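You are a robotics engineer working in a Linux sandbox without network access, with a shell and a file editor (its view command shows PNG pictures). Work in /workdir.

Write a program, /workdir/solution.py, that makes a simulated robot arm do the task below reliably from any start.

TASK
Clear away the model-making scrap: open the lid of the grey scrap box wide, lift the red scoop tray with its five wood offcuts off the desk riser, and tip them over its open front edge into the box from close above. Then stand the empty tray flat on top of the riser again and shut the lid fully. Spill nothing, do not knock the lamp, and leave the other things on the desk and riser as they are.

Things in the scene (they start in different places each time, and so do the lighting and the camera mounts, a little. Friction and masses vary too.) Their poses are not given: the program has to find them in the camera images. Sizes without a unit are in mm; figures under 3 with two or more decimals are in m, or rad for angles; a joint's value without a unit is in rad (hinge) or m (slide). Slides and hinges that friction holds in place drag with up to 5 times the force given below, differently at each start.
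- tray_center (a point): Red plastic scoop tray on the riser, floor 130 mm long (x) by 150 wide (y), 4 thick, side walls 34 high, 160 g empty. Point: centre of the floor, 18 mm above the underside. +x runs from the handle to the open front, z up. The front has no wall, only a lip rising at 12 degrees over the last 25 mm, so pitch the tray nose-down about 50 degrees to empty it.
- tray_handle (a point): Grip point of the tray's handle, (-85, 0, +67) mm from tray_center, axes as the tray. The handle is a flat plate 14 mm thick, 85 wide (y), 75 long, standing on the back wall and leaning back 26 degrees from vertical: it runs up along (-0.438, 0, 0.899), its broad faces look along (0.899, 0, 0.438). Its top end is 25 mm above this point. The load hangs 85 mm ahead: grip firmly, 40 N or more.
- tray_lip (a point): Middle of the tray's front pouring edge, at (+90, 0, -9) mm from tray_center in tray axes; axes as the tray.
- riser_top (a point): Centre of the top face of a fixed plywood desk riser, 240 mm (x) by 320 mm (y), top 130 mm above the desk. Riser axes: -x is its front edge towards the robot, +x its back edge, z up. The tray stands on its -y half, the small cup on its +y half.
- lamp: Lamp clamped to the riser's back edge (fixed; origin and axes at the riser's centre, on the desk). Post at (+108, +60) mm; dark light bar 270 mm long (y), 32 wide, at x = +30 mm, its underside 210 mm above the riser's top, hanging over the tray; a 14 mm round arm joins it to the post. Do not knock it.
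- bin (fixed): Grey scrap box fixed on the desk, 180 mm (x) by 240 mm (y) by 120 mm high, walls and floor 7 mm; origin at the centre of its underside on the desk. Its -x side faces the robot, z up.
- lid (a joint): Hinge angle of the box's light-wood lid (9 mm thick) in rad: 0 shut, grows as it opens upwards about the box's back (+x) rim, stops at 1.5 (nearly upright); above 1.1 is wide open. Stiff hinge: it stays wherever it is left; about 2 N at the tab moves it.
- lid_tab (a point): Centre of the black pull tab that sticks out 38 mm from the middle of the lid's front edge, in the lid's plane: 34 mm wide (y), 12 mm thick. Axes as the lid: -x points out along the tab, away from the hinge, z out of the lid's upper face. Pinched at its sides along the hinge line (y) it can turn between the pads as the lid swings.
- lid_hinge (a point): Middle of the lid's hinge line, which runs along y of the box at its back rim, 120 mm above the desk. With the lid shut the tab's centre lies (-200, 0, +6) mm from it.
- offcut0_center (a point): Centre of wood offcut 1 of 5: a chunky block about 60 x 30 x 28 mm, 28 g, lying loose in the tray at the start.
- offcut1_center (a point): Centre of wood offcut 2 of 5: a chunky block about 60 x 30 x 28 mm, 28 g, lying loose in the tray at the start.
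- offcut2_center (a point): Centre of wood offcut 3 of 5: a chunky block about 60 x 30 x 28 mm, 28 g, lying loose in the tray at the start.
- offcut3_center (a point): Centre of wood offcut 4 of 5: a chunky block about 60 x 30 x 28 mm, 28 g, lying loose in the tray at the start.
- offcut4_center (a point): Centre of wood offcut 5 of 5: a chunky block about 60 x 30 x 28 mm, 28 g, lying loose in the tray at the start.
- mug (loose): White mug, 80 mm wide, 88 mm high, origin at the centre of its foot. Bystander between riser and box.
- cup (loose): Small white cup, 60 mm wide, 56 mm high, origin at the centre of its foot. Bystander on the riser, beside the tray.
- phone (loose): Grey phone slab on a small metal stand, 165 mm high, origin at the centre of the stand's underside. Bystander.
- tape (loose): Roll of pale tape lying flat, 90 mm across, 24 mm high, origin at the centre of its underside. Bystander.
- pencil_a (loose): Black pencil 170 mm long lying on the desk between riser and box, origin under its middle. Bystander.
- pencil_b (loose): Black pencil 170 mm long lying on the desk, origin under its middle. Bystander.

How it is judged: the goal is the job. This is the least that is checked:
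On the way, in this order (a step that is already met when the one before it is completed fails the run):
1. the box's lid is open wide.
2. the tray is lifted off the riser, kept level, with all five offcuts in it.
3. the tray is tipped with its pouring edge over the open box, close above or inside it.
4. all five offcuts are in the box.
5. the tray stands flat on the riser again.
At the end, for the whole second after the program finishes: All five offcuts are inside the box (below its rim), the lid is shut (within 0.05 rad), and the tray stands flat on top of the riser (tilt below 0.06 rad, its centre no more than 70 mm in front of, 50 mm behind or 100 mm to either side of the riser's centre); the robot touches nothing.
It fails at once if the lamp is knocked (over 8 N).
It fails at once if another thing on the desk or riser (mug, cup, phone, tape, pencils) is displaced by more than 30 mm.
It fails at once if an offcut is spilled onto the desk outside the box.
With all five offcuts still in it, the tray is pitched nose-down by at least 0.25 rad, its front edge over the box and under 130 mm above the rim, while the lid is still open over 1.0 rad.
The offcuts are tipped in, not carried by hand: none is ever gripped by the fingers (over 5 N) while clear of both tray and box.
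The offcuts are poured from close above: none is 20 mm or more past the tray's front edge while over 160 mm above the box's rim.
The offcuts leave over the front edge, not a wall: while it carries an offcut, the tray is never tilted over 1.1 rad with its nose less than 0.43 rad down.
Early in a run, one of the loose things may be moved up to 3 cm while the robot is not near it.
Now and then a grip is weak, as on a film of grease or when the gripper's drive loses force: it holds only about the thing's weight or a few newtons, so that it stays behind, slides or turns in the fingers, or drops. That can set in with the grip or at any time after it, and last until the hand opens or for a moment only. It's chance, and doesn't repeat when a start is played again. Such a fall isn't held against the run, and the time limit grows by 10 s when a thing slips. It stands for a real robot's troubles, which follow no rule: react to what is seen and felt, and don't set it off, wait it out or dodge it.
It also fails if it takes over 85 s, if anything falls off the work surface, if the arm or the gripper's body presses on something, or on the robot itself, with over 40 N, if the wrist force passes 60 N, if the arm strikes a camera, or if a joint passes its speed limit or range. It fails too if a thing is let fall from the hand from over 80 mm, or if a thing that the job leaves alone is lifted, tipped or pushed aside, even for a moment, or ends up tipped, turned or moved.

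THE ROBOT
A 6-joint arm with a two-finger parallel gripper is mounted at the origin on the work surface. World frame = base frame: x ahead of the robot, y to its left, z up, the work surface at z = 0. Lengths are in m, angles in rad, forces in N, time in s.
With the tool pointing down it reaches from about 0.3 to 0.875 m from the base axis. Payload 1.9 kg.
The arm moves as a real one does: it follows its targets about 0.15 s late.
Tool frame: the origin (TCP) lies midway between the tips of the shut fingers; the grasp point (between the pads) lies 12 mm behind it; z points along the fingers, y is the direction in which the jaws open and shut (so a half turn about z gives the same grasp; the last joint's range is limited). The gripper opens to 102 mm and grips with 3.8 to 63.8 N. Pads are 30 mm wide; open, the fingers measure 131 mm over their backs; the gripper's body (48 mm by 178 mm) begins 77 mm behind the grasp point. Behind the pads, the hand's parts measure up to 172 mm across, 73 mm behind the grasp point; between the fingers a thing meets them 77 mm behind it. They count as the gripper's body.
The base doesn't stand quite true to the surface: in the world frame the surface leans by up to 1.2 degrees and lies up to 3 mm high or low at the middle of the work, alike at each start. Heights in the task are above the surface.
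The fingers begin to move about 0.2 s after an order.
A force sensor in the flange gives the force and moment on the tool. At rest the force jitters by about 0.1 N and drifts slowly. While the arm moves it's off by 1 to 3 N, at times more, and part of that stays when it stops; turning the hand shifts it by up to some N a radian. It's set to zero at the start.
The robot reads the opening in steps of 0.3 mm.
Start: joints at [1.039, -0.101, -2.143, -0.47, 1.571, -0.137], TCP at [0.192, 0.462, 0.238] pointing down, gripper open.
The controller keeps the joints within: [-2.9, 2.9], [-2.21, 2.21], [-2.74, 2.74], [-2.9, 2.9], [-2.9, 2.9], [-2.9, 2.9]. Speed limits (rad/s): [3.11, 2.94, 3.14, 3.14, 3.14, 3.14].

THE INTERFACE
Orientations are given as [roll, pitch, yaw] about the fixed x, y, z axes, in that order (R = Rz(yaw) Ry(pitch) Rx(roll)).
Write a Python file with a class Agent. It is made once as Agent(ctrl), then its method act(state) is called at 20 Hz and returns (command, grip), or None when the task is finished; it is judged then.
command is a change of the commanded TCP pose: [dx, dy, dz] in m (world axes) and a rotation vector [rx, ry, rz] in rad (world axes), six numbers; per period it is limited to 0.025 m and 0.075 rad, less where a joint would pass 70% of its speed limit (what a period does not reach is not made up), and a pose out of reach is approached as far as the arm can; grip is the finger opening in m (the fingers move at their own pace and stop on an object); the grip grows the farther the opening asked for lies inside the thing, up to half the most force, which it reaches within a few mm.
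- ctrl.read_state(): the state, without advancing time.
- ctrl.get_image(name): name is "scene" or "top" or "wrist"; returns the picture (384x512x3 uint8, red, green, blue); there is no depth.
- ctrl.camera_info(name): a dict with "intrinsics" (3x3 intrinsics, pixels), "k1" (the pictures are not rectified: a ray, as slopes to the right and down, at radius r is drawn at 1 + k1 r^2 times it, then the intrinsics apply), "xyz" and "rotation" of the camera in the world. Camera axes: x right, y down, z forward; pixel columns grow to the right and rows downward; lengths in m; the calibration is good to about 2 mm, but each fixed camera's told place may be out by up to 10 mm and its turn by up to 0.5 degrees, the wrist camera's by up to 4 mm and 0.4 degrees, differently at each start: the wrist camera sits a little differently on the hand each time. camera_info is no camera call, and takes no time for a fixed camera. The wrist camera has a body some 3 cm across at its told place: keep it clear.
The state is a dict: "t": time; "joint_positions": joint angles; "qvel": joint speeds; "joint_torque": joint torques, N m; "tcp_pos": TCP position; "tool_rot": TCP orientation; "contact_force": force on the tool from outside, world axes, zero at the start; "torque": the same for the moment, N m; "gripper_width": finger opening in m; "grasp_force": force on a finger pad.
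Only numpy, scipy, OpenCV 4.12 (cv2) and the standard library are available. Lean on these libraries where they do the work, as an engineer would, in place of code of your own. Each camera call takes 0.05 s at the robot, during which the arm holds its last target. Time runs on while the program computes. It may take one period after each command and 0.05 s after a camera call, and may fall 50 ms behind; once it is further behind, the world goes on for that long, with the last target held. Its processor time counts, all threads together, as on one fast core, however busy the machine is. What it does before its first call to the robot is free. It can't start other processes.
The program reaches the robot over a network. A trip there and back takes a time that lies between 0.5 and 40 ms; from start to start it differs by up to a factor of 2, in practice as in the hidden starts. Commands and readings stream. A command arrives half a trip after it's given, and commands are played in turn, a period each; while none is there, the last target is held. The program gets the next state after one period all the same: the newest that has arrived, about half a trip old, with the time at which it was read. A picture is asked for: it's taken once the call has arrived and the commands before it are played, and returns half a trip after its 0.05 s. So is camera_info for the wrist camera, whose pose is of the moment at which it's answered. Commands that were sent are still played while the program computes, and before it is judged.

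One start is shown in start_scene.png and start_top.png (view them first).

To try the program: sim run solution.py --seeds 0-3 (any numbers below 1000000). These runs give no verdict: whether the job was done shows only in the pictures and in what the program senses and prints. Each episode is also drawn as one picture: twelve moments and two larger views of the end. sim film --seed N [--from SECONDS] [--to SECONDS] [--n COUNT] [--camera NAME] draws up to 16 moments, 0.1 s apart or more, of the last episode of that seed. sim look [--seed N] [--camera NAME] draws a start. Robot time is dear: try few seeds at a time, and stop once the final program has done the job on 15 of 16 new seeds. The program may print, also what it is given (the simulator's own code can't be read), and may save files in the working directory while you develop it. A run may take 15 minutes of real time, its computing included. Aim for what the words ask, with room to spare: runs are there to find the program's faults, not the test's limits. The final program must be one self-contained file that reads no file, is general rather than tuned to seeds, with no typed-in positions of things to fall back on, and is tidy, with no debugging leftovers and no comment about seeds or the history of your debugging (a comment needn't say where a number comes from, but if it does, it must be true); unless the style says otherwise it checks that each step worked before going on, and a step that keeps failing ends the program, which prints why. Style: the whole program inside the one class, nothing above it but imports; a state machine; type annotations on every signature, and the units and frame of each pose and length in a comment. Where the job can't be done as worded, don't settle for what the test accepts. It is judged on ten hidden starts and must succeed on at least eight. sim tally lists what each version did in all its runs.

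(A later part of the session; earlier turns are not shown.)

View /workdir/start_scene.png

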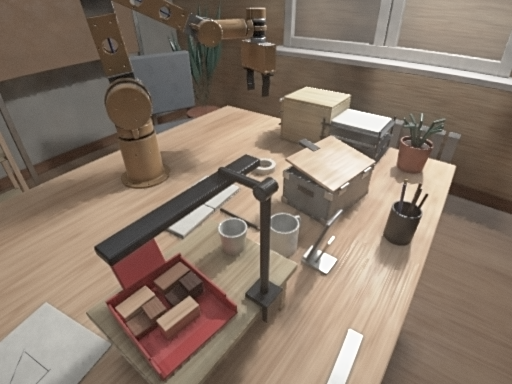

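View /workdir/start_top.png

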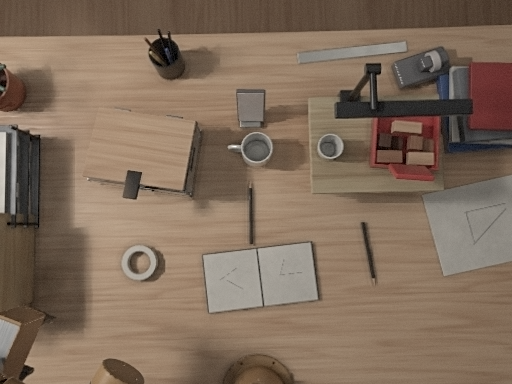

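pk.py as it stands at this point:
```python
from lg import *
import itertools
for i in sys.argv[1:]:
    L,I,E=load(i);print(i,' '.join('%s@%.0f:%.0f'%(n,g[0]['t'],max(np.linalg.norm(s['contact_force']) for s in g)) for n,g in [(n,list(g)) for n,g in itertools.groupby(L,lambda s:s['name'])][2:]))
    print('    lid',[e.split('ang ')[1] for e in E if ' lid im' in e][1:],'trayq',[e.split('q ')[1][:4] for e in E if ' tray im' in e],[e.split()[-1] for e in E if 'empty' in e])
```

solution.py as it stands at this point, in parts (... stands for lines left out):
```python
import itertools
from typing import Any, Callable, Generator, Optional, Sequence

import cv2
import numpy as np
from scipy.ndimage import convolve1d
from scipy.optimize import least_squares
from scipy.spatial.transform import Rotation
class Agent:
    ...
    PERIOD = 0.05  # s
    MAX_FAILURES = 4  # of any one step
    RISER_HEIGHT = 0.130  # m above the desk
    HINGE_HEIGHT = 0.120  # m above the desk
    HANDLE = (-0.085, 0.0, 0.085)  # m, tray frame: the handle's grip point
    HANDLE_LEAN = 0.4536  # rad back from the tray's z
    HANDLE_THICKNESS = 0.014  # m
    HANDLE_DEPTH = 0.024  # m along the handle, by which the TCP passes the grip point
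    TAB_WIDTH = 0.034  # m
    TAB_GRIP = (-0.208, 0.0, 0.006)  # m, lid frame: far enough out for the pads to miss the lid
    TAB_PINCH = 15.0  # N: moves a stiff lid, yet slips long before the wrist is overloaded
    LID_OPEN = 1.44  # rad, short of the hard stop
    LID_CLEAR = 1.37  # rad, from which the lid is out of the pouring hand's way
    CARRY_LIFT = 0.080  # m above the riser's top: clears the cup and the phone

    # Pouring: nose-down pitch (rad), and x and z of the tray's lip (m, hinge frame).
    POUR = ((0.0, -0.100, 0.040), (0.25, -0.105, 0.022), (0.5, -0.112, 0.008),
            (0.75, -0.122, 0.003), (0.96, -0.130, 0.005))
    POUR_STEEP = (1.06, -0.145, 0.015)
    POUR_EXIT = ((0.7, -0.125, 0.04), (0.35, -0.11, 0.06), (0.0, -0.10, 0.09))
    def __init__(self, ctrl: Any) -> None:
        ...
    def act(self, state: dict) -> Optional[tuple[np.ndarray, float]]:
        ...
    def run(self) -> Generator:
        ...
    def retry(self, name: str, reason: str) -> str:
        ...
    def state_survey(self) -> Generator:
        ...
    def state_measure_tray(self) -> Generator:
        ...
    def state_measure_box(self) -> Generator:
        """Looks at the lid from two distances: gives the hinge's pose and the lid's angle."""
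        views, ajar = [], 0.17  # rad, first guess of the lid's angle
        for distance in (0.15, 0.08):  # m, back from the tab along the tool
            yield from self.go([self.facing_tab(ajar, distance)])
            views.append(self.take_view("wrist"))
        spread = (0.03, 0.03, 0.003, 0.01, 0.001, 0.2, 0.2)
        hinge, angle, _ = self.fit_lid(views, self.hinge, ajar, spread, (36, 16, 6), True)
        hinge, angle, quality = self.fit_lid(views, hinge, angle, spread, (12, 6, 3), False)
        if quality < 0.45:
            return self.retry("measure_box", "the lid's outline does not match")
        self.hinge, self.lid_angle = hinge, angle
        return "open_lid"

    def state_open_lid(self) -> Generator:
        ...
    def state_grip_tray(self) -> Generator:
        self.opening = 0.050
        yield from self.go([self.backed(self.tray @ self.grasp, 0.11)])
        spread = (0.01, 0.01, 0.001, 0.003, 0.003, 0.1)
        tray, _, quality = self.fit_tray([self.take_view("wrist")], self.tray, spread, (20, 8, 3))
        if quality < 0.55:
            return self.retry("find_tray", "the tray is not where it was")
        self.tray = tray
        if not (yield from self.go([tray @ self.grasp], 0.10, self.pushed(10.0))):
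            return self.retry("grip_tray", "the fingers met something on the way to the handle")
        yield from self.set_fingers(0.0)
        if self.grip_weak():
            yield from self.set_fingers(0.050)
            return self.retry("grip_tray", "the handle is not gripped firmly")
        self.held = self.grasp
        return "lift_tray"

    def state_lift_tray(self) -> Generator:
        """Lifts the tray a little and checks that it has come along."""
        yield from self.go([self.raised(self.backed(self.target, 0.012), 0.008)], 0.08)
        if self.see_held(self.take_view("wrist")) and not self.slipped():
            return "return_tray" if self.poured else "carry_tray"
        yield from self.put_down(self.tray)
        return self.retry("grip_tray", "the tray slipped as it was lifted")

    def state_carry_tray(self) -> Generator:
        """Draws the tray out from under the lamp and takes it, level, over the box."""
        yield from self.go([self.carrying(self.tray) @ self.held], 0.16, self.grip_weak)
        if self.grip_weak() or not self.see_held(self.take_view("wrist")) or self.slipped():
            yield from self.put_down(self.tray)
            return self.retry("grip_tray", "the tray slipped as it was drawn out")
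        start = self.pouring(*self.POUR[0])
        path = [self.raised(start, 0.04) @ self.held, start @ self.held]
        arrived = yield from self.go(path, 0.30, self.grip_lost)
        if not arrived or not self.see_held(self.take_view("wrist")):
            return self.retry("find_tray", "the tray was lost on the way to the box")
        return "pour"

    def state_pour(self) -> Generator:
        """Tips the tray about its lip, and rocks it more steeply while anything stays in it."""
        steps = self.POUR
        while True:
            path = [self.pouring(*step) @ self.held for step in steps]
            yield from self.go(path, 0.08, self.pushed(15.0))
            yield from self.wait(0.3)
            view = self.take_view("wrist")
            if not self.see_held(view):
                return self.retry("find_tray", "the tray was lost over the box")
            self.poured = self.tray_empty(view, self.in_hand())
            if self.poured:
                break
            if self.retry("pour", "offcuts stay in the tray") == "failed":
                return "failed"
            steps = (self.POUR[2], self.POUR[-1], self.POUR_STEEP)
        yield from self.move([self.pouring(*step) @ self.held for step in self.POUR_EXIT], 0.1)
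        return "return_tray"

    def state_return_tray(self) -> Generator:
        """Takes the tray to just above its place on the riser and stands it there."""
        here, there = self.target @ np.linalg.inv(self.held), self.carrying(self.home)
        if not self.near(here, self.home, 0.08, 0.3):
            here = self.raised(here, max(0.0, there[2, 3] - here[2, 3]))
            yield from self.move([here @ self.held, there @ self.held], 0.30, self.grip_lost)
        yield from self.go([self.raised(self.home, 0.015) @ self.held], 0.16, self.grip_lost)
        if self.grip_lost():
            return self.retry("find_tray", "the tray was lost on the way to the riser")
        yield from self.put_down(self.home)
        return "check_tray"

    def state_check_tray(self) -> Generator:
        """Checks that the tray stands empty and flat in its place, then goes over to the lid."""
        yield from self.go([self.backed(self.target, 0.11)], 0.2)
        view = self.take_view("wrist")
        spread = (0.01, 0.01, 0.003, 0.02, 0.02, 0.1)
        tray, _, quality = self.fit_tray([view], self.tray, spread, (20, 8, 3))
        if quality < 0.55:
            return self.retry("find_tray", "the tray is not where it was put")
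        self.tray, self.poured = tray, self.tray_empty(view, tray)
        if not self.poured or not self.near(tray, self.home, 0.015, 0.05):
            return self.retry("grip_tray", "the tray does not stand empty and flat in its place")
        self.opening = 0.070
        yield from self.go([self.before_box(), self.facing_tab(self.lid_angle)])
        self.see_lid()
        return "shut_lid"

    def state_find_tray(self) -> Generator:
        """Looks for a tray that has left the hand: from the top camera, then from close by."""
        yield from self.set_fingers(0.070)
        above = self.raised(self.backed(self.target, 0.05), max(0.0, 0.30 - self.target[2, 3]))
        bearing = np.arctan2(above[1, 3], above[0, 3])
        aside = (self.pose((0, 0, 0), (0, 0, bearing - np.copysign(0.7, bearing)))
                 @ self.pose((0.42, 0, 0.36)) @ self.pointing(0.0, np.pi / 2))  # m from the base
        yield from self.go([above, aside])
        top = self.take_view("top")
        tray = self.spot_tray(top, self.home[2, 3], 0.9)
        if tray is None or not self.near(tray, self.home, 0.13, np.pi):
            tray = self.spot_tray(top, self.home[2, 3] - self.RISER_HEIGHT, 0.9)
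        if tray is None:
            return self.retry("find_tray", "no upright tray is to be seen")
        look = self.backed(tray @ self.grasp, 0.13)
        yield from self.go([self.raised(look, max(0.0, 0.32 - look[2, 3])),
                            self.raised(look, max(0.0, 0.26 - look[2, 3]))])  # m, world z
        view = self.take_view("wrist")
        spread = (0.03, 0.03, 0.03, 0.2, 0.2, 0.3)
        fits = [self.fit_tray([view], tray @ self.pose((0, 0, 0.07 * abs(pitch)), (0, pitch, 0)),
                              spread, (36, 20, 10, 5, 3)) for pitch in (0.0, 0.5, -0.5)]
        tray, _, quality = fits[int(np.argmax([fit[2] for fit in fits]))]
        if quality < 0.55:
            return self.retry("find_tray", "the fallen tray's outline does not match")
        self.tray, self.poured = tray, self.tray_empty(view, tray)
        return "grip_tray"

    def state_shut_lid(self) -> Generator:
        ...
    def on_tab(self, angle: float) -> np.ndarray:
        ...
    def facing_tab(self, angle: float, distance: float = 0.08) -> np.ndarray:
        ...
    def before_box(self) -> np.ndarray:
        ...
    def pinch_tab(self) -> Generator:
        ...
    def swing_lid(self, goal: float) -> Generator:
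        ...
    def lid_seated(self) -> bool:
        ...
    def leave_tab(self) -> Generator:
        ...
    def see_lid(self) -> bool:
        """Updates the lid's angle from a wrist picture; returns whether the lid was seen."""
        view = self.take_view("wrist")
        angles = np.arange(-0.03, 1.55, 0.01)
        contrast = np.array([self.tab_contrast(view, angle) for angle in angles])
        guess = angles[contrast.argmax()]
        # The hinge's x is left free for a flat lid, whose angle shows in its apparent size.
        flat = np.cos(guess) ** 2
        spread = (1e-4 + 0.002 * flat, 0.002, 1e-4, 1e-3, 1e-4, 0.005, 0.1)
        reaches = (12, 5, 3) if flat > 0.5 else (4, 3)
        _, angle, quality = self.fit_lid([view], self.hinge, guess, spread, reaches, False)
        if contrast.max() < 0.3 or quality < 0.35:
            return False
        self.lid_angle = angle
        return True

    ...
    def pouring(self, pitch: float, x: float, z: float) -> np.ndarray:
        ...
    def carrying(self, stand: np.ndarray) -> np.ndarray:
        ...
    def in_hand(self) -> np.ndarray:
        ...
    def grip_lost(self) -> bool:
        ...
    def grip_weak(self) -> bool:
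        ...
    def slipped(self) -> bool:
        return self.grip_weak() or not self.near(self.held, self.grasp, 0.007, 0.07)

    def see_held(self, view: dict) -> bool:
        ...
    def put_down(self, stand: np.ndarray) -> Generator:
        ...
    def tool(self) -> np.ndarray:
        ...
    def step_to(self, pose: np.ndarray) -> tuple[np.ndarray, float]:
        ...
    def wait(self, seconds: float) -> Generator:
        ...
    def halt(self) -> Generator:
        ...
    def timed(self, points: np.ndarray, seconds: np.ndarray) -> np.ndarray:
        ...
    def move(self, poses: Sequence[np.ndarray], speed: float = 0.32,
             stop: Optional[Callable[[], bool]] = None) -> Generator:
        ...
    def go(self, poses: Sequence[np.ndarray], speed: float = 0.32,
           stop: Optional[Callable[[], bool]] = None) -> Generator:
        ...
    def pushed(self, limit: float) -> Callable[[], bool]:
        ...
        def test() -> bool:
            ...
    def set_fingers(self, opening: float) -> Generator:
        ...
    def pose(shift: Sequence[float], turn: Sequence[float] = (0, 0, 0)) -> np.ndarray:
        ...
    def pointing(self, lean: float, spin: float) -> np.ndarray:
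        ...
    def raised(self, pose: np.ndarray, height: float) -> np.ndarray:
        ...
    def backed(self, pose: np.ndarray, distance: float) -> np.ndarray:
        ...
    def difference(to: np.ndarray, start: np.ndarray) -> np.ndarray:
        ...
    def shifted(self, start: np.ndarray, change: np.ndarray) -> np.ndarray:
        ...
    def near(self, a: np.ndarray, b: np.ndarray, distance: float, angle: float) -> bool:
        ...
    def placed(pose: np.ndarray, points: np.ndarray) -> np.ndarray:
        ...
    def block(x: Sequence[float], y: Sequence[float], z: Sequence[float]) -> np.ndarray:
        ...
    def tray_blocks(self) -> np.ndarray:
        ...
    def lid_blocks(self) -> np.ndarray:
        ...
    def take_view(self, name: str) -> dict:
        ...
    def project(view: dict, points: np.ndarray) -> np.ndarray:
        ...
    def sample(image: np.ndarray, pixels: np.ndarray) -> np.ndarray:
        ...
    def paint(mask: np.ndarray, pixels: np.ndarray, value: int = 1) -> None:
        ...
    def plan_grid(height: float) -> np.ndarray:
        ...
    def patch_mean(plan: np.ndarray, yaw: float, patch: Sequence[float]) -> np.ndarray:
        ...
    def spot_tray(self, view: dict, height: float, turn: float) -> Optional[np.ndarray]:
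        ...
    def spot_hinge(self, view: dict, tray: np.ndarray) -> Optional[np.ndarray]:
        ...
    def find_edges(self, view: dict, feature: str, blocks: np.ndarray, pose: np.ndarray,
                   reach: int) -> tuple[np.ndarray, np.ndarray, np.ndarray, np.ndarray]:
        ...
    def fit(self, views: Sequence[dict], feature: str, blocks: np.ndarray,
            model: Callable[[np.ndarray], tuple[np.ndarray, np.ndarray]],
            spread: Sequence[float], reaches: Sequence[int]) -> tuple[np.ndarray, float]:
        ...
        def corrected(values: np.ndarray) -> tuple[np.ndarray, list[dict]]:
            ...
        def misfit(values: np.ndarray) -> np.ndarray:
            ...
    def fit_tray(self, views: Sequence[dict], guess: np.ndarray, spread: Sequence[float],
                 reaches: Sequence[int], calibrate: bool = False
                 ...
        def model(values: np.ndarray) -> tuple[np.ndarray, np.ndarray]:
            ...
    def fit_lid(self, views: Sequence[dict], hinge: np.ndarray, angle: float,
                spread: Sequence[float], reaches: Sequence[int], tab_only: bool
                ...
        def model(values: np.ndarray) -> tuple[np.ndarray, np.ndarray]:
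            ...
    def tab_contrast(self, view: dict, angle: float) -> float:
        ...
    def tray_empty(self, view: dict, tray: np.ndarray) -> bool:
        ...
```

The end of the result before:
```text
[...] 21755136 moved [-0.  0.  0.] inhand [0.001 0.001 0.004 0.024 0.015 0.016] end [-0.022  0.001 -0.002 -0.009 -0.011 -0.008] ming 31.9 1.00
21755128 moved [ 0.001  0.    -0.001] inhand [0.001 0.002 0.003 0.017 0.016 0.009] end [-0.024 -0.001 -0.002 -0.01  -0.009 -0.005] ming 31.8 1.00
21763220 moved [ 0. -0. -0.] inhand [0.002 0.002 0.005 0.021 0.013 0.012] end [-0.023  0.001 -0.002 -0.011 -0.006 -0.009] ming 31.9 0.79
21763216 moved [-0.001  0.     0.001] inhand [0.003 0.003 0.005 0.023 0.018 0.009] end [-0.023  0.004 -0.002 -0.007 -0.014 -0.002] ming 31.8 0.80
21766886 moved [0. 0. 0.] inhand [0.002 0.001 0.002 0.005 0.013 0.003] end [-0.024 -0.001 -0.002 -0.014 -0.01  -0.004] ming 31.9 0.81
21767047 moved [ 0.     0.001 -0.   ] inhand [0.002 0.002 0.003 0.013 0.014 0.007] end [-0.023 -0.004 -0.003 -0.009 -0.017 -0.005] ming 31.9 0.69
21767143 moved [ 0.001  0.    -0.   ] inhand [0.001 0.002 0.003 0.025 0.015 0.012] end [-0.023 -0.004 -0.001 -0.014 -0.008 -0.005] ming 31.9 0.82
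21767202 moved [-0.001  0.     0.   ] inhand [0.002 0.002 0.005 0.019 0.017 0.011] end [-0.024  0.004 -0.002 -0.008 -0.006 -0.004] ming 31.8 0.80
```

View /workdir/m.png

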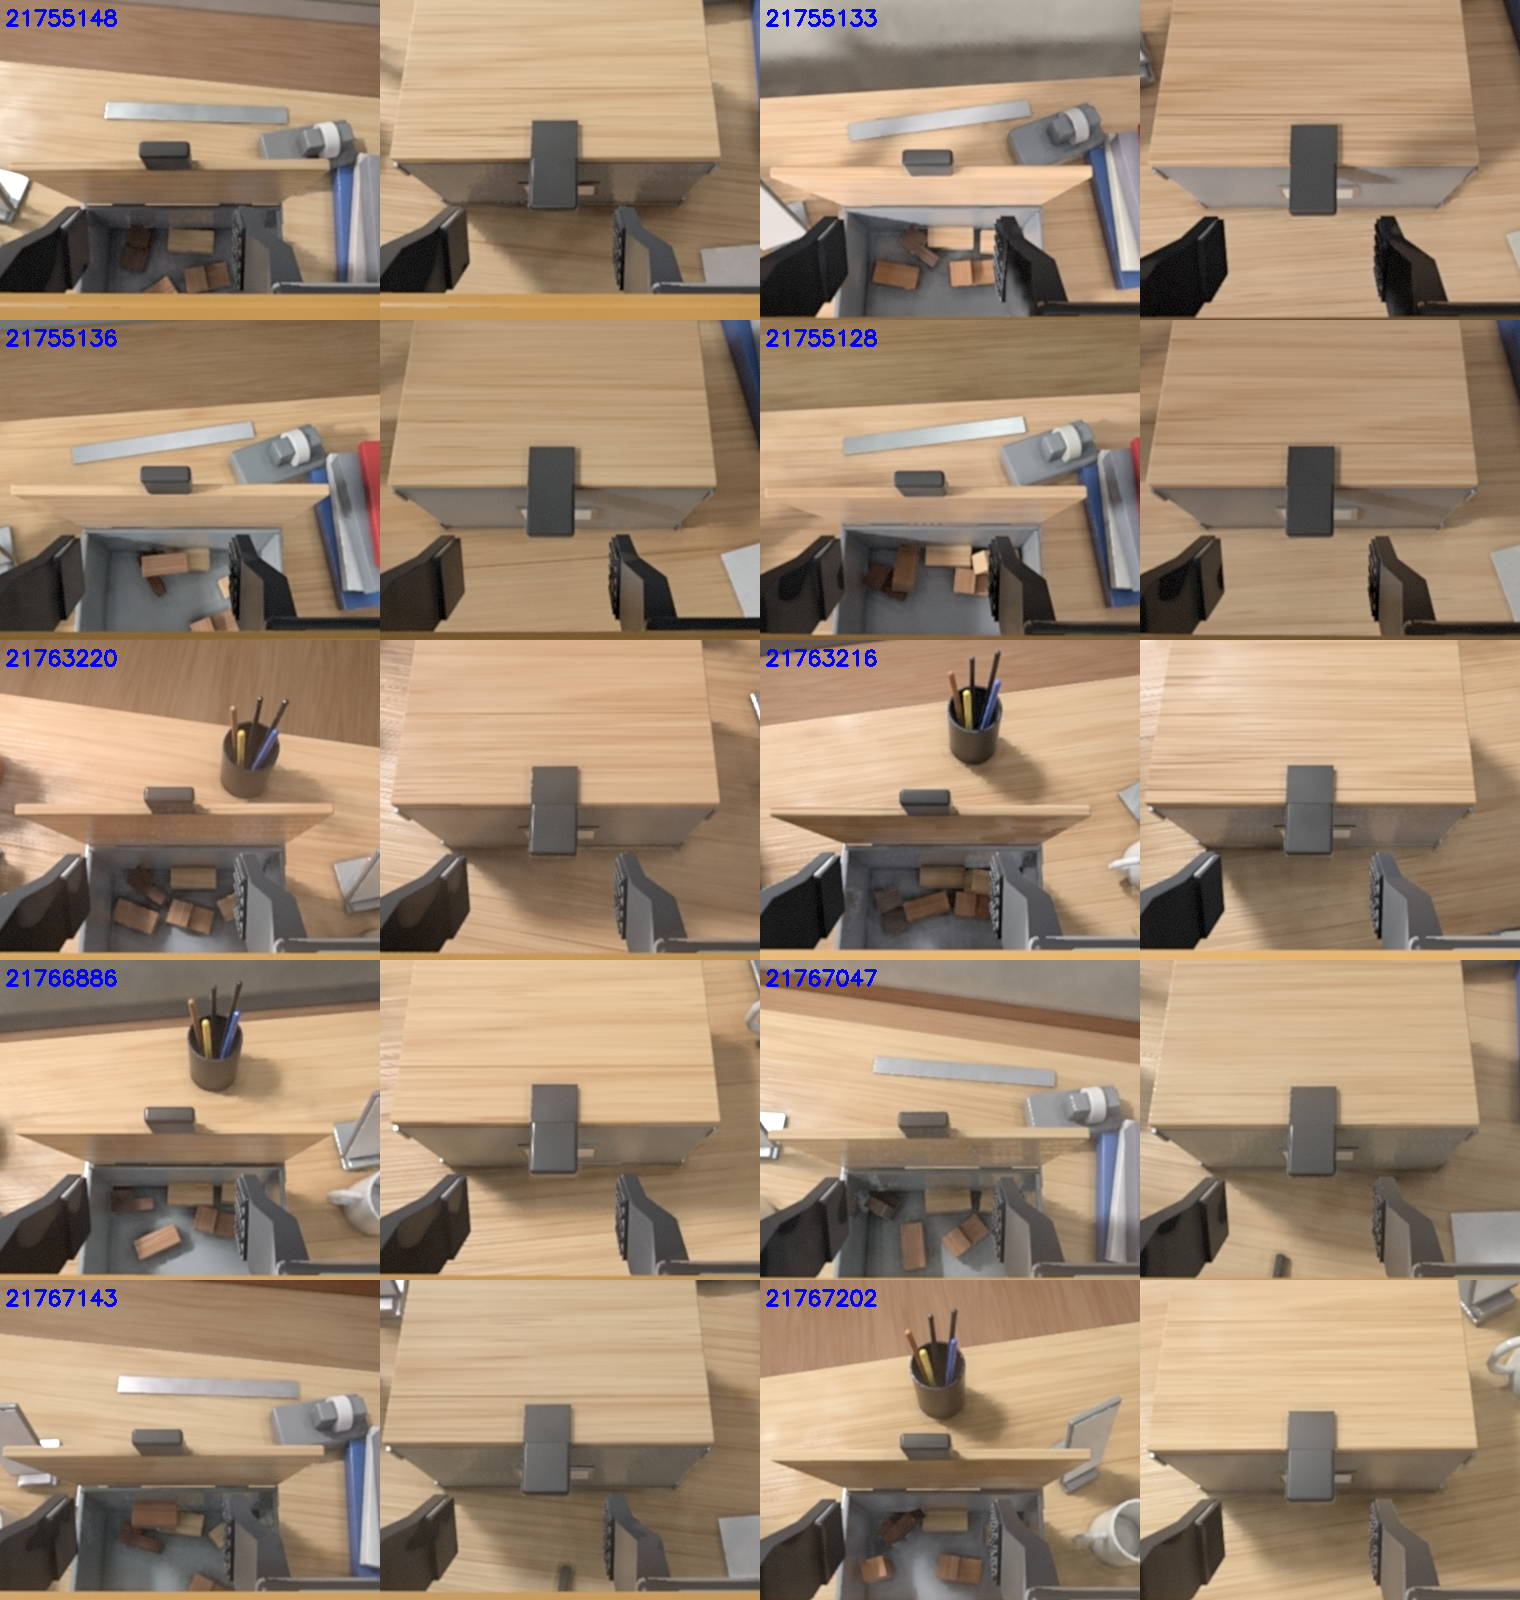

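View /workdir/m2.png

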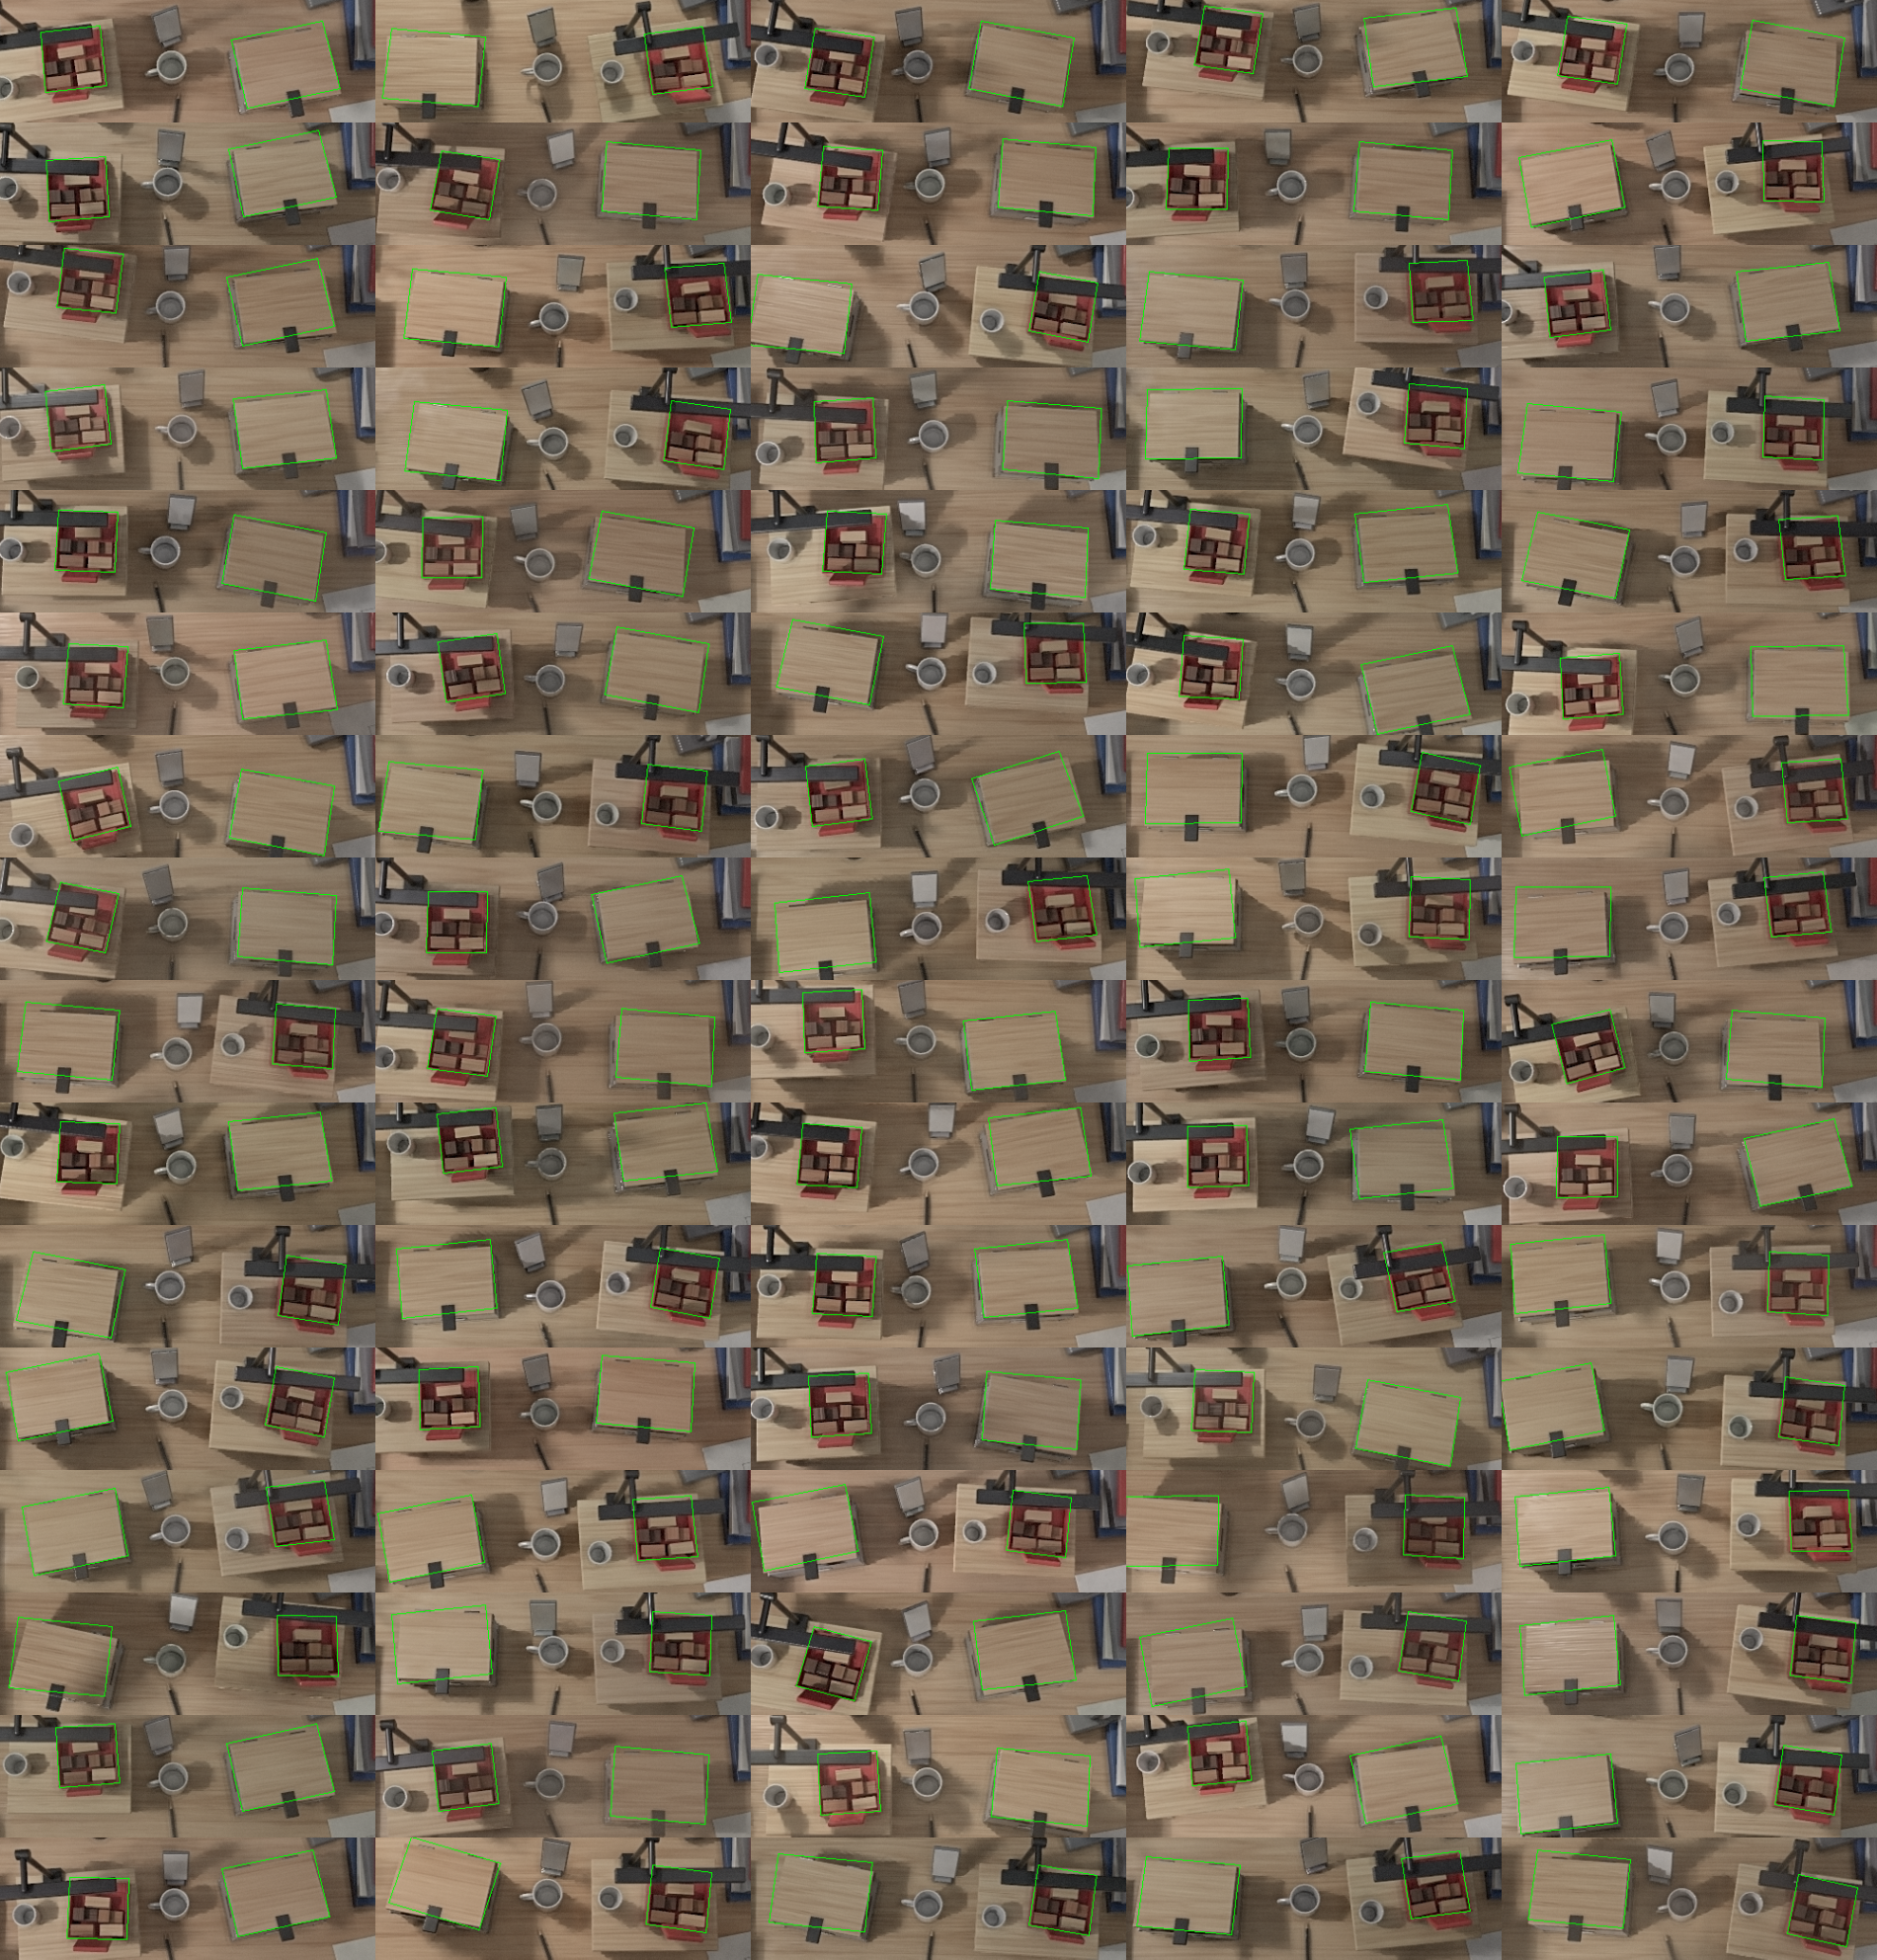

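```bash
cd /workdir; python3 - <<'E'
s=open('solution.py').read()
def rep(a,b):
    global s
    assert a in s,a
    s=s.replace(a,b)
rep("CARRY_LIFT = 0.080","CARRY_LIFT = 0.085")
rep("""        path = [self.raised(start, 0.04) @ self.held, start @ self.held]
        arrived = yield from self.go(path, 0.30, self.grip_lost)
""","""        over = self.raised(start, self.home[2, 3] + self.CARRY_LIFT - start[2, 3])
        arrived = yield from self.go([over @ self.held], 0.30, self.grip_lost)
""")
rep("""        yield from self.move([self.pouring(*step) @ self.held for step in self.POUR_EXIT], 0.1)""","""        yield from self.move([self.pouring(*step) @ self.held for step in self.POUR_EXIT], 0.08)""")
rep("""            yield from self.move([here @ self.held, there @ self.held], 0.30, self.grip_lost)
""","""            yield from self.go([here @ self.held, there @ self.held], 0.30, self.grip_lost)
            self.see_held(self.take_view("wrist"))
""")
rep("self.grasp, 0.007, 0.07","self.grasp, 0.008, 0.07")
rep("""        spread = (0.01, 0.01, 0.001, 0.003, 0.003, 0.1)
        tray, _, quality = self.fit_tray([self.take_view("wrist")], self.tray, spread, (20, 8, 3))
""","""        view = self.take_view("wrist")
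        spread = (0.02, 0.02, 0.001, 0.003, 0.003, 0.1)
        tray, _, quality = self.fit_tray([view], self.tray, spread, (36, 20, 8, 3))
""")
rep("""        if contrast.max() < 0.3 or quality < 0.35:
            return False
        self.lid_angle = angle
""","""        self.lid_angle = angle if quality > 0.35 else guess
""")
rep("""        guess = angles[contrast.argmax()]
""","""        if contrast.max() < 0.25:
            return False
        guess = angles[contrast.argmax()]
""")
rep("""        hinge, angle, _ = self.fit_lid(views, self.hinge, ajar, spread, (36, 16, 6), True)
        hinge, angle, quality = self.fit_lid(views, hinge, angle, spread, (12, 6, 3), False)
""","""        fits = []
        for guess in (ajar, 0.0, 2 * ajar):
            hinge, angle, _ = self.fit_lid(views, self.hinge, guess, spread, (36, 16, 6), True)
            fits.append(self.fit_lid(views, hinge, angle, spread, (12, 6, 3), False))
        hinge, angle, quality = max(fits, key=itemgetter(2))
""")
rep("fits[int(np.argmax([fit[2] for fit in fits]))]","max(fits, key=itemgetter(2))")
rep("from typing","from operator import itemgetter\nfrom typing")
open('solution.py','w').write(s)
E
cat > fault.txt <<'E'

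_Log=Agent
class Agent(_Log):
    on=None;done=()
    def act(s,st):
        z=st['tcp_pos'][2];y=st['tcp_pos'][1]
        F={'tabopen':(s.name=='open_lid' and s.lid_angle>.6,.036,.2),'tabshut':(s.name=='shut_lid' and s.lid_angle<1.0,.036,.2),
           'lift':(s.name=='lift_tray',.0150,99),'draw':(s.name=='carry_tray' and z>.23,.02,0),
           'back':(s.name=='return_tray' and abs(y)<.1,.0139,0),'carry':(s.name=='carry_tray' and abs(y)<.1,.0139,0)}
        for k in MODES:
            if s.on is None and k not in s.done and F[k][0]: s.on=k;s.done+=(k,);s.t0=st['t'];s.g0=st['grasp_force'];print('inject',k,round(st['t'],1))
        if s.on and st['t']-s.t0<F[s.on][2]+.2*(F[s.on][2]>0): st=dict(st,grasp_force=s.g0)
        r=super().act(st)
        if r is None or s.on is None: return r
        if r[1]>.045: s.on=None;return r
        return r[0],F[s.on][1]
E
cat > flt.sh <<'E'
(cat solution.py wrap.txt fault.txt; echo "MODES='$2'.split()") > devf$1.py; sim run devf$1.py --seeds $1 > out$1.txt; cat out$1.txt; python3 pk.py $(awk '/ID/{print $2}' out$1.txt)
E
sh flt.sh 65 "tabopen lift"; sh flt.sh 76 "draw tabshut"; sh flt.sh 67 "carry"
```

```text
seed 65: ran (66.73 s, 0.59 s of it while the program computed)
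  peaks (forces smoothed over 0.04 s; joint_speed as a share of its limit): {'wrist_N': 27.84, 'joint_speed': 0.53}
  printed:
    ID 18455_3024
    inject tabopen 14.4
    Trying again at 16.7 s: the lid did not open wide.
    inject lift 28.7
    Trying again at 31.9 s: the tray slipped as it was lifted.
seed 65 drawn, picture: /workdir/pics/film_29_65.png
1 run
18455_3024 open_lid@11:28 grip_tray@26:3 lift_tray@29:4 grip_tray@32:3 lift_tray@35:5 carry_tray@36:6 pour@40:5 return_tray@46:8 check_tray@52:5 shut_lid@57:29
    lid ['0.050 q 0.88', '-0.052 q 0.84', '0.050 q 0.88', '-0.107 q 0.44', '0.045 q 0.54', '0.799 q 0.64', '1.370 q 0.89', '1.368 q 0.91', '-0.004 q 0.93'] trayq ['0.86', '0.93', '0.93', '0.97', '0.94', '0.99', '0.90', '0.95', '0.89', '0.92', '0.94', '0.88', '0.96'] ['True', 'True']
seed 76: ran (74.69 s, 1.19 s of it while the program computed)
  peaks (forces smoothed over 0.04 s; joint_speed as a share of its limit): {'wrist_N': 29.63, 'joint_speed': 0.67}
  printed:
    ID 18507_8467
    inject draw 24.6
    Trying again at 27.7 s: the tray slipped as it was drawn out.
    Trying again at 29.7 s: the tray is not where it was.
    inject tabshut 63.0
    Trying again at 65.3 s: the lid did not shut.
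seed 76 drawn, picture: /workdir/pics/film_30_76.png
1 run
18507_8467 open_lid@10:14 grip_tray@20:2 lift_tray@23:5 carry_tray@24:32 grip_tray@28:29 find_tray@30:4 grip_tray@35:2 lift_tray@38:4 carry_tray@39:6 pour@43:5 return_tray@48:6 check_tray@55:3 shut_lid@59:31
    lid ['0.153 q 0.72', '0.060 q 0.92', '0.153 q 0.72', '0.069 q 0.88', '0.153 q 0.72', '1.431 q 0.51', '1.434 q 0.51', '0.855 q 0.62', '-0.015 q 0.75'] trayq ['0.73', '0.91', '0.94', '0.96', '0.36', '0.82', '0.52', '0.98', '0.88', '0.69', '0.86', '0.89', '0.81', '0.82', '0.82', '0.81', '0.98', '0.96', '0.99'] ['False', 'True', 'True']
seed 67: ran (52.06 s, 0.59 s of it while the program computed)
  peaks (forces smoothed over 0.04 s; joint_speed as a share of its limit): {'wrist_N': 30.96, 'joint_speed': 0.48}
  printed:
    ID 18565_5387
    inject carry 24.8
seed 67 drawn, picture: /workdir/pics/film_31_67.png
1 run
18565_5387 open_lid@9:15 grip_tray@19:2 lift_tray@22:5 carry_tray@23:6 pour@26:6 return_tray@32:9 check_tray@38:4 shut_lid@42:32
    lid ['0.123 q 0.82', '0.020 q 1.00', '0.123 q 0.82', '0.878 q 0.56', '0.824 q 0.41', '1.435 q 0.88', '1.436 q 0.86', '-0.000 q 0.93'] trayq ['0.93', '0.90', '0.86', '0.89', '0.84', '0.85', '0.94', '0.87', '0.92', '0.91'] ['True', 'True']
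```

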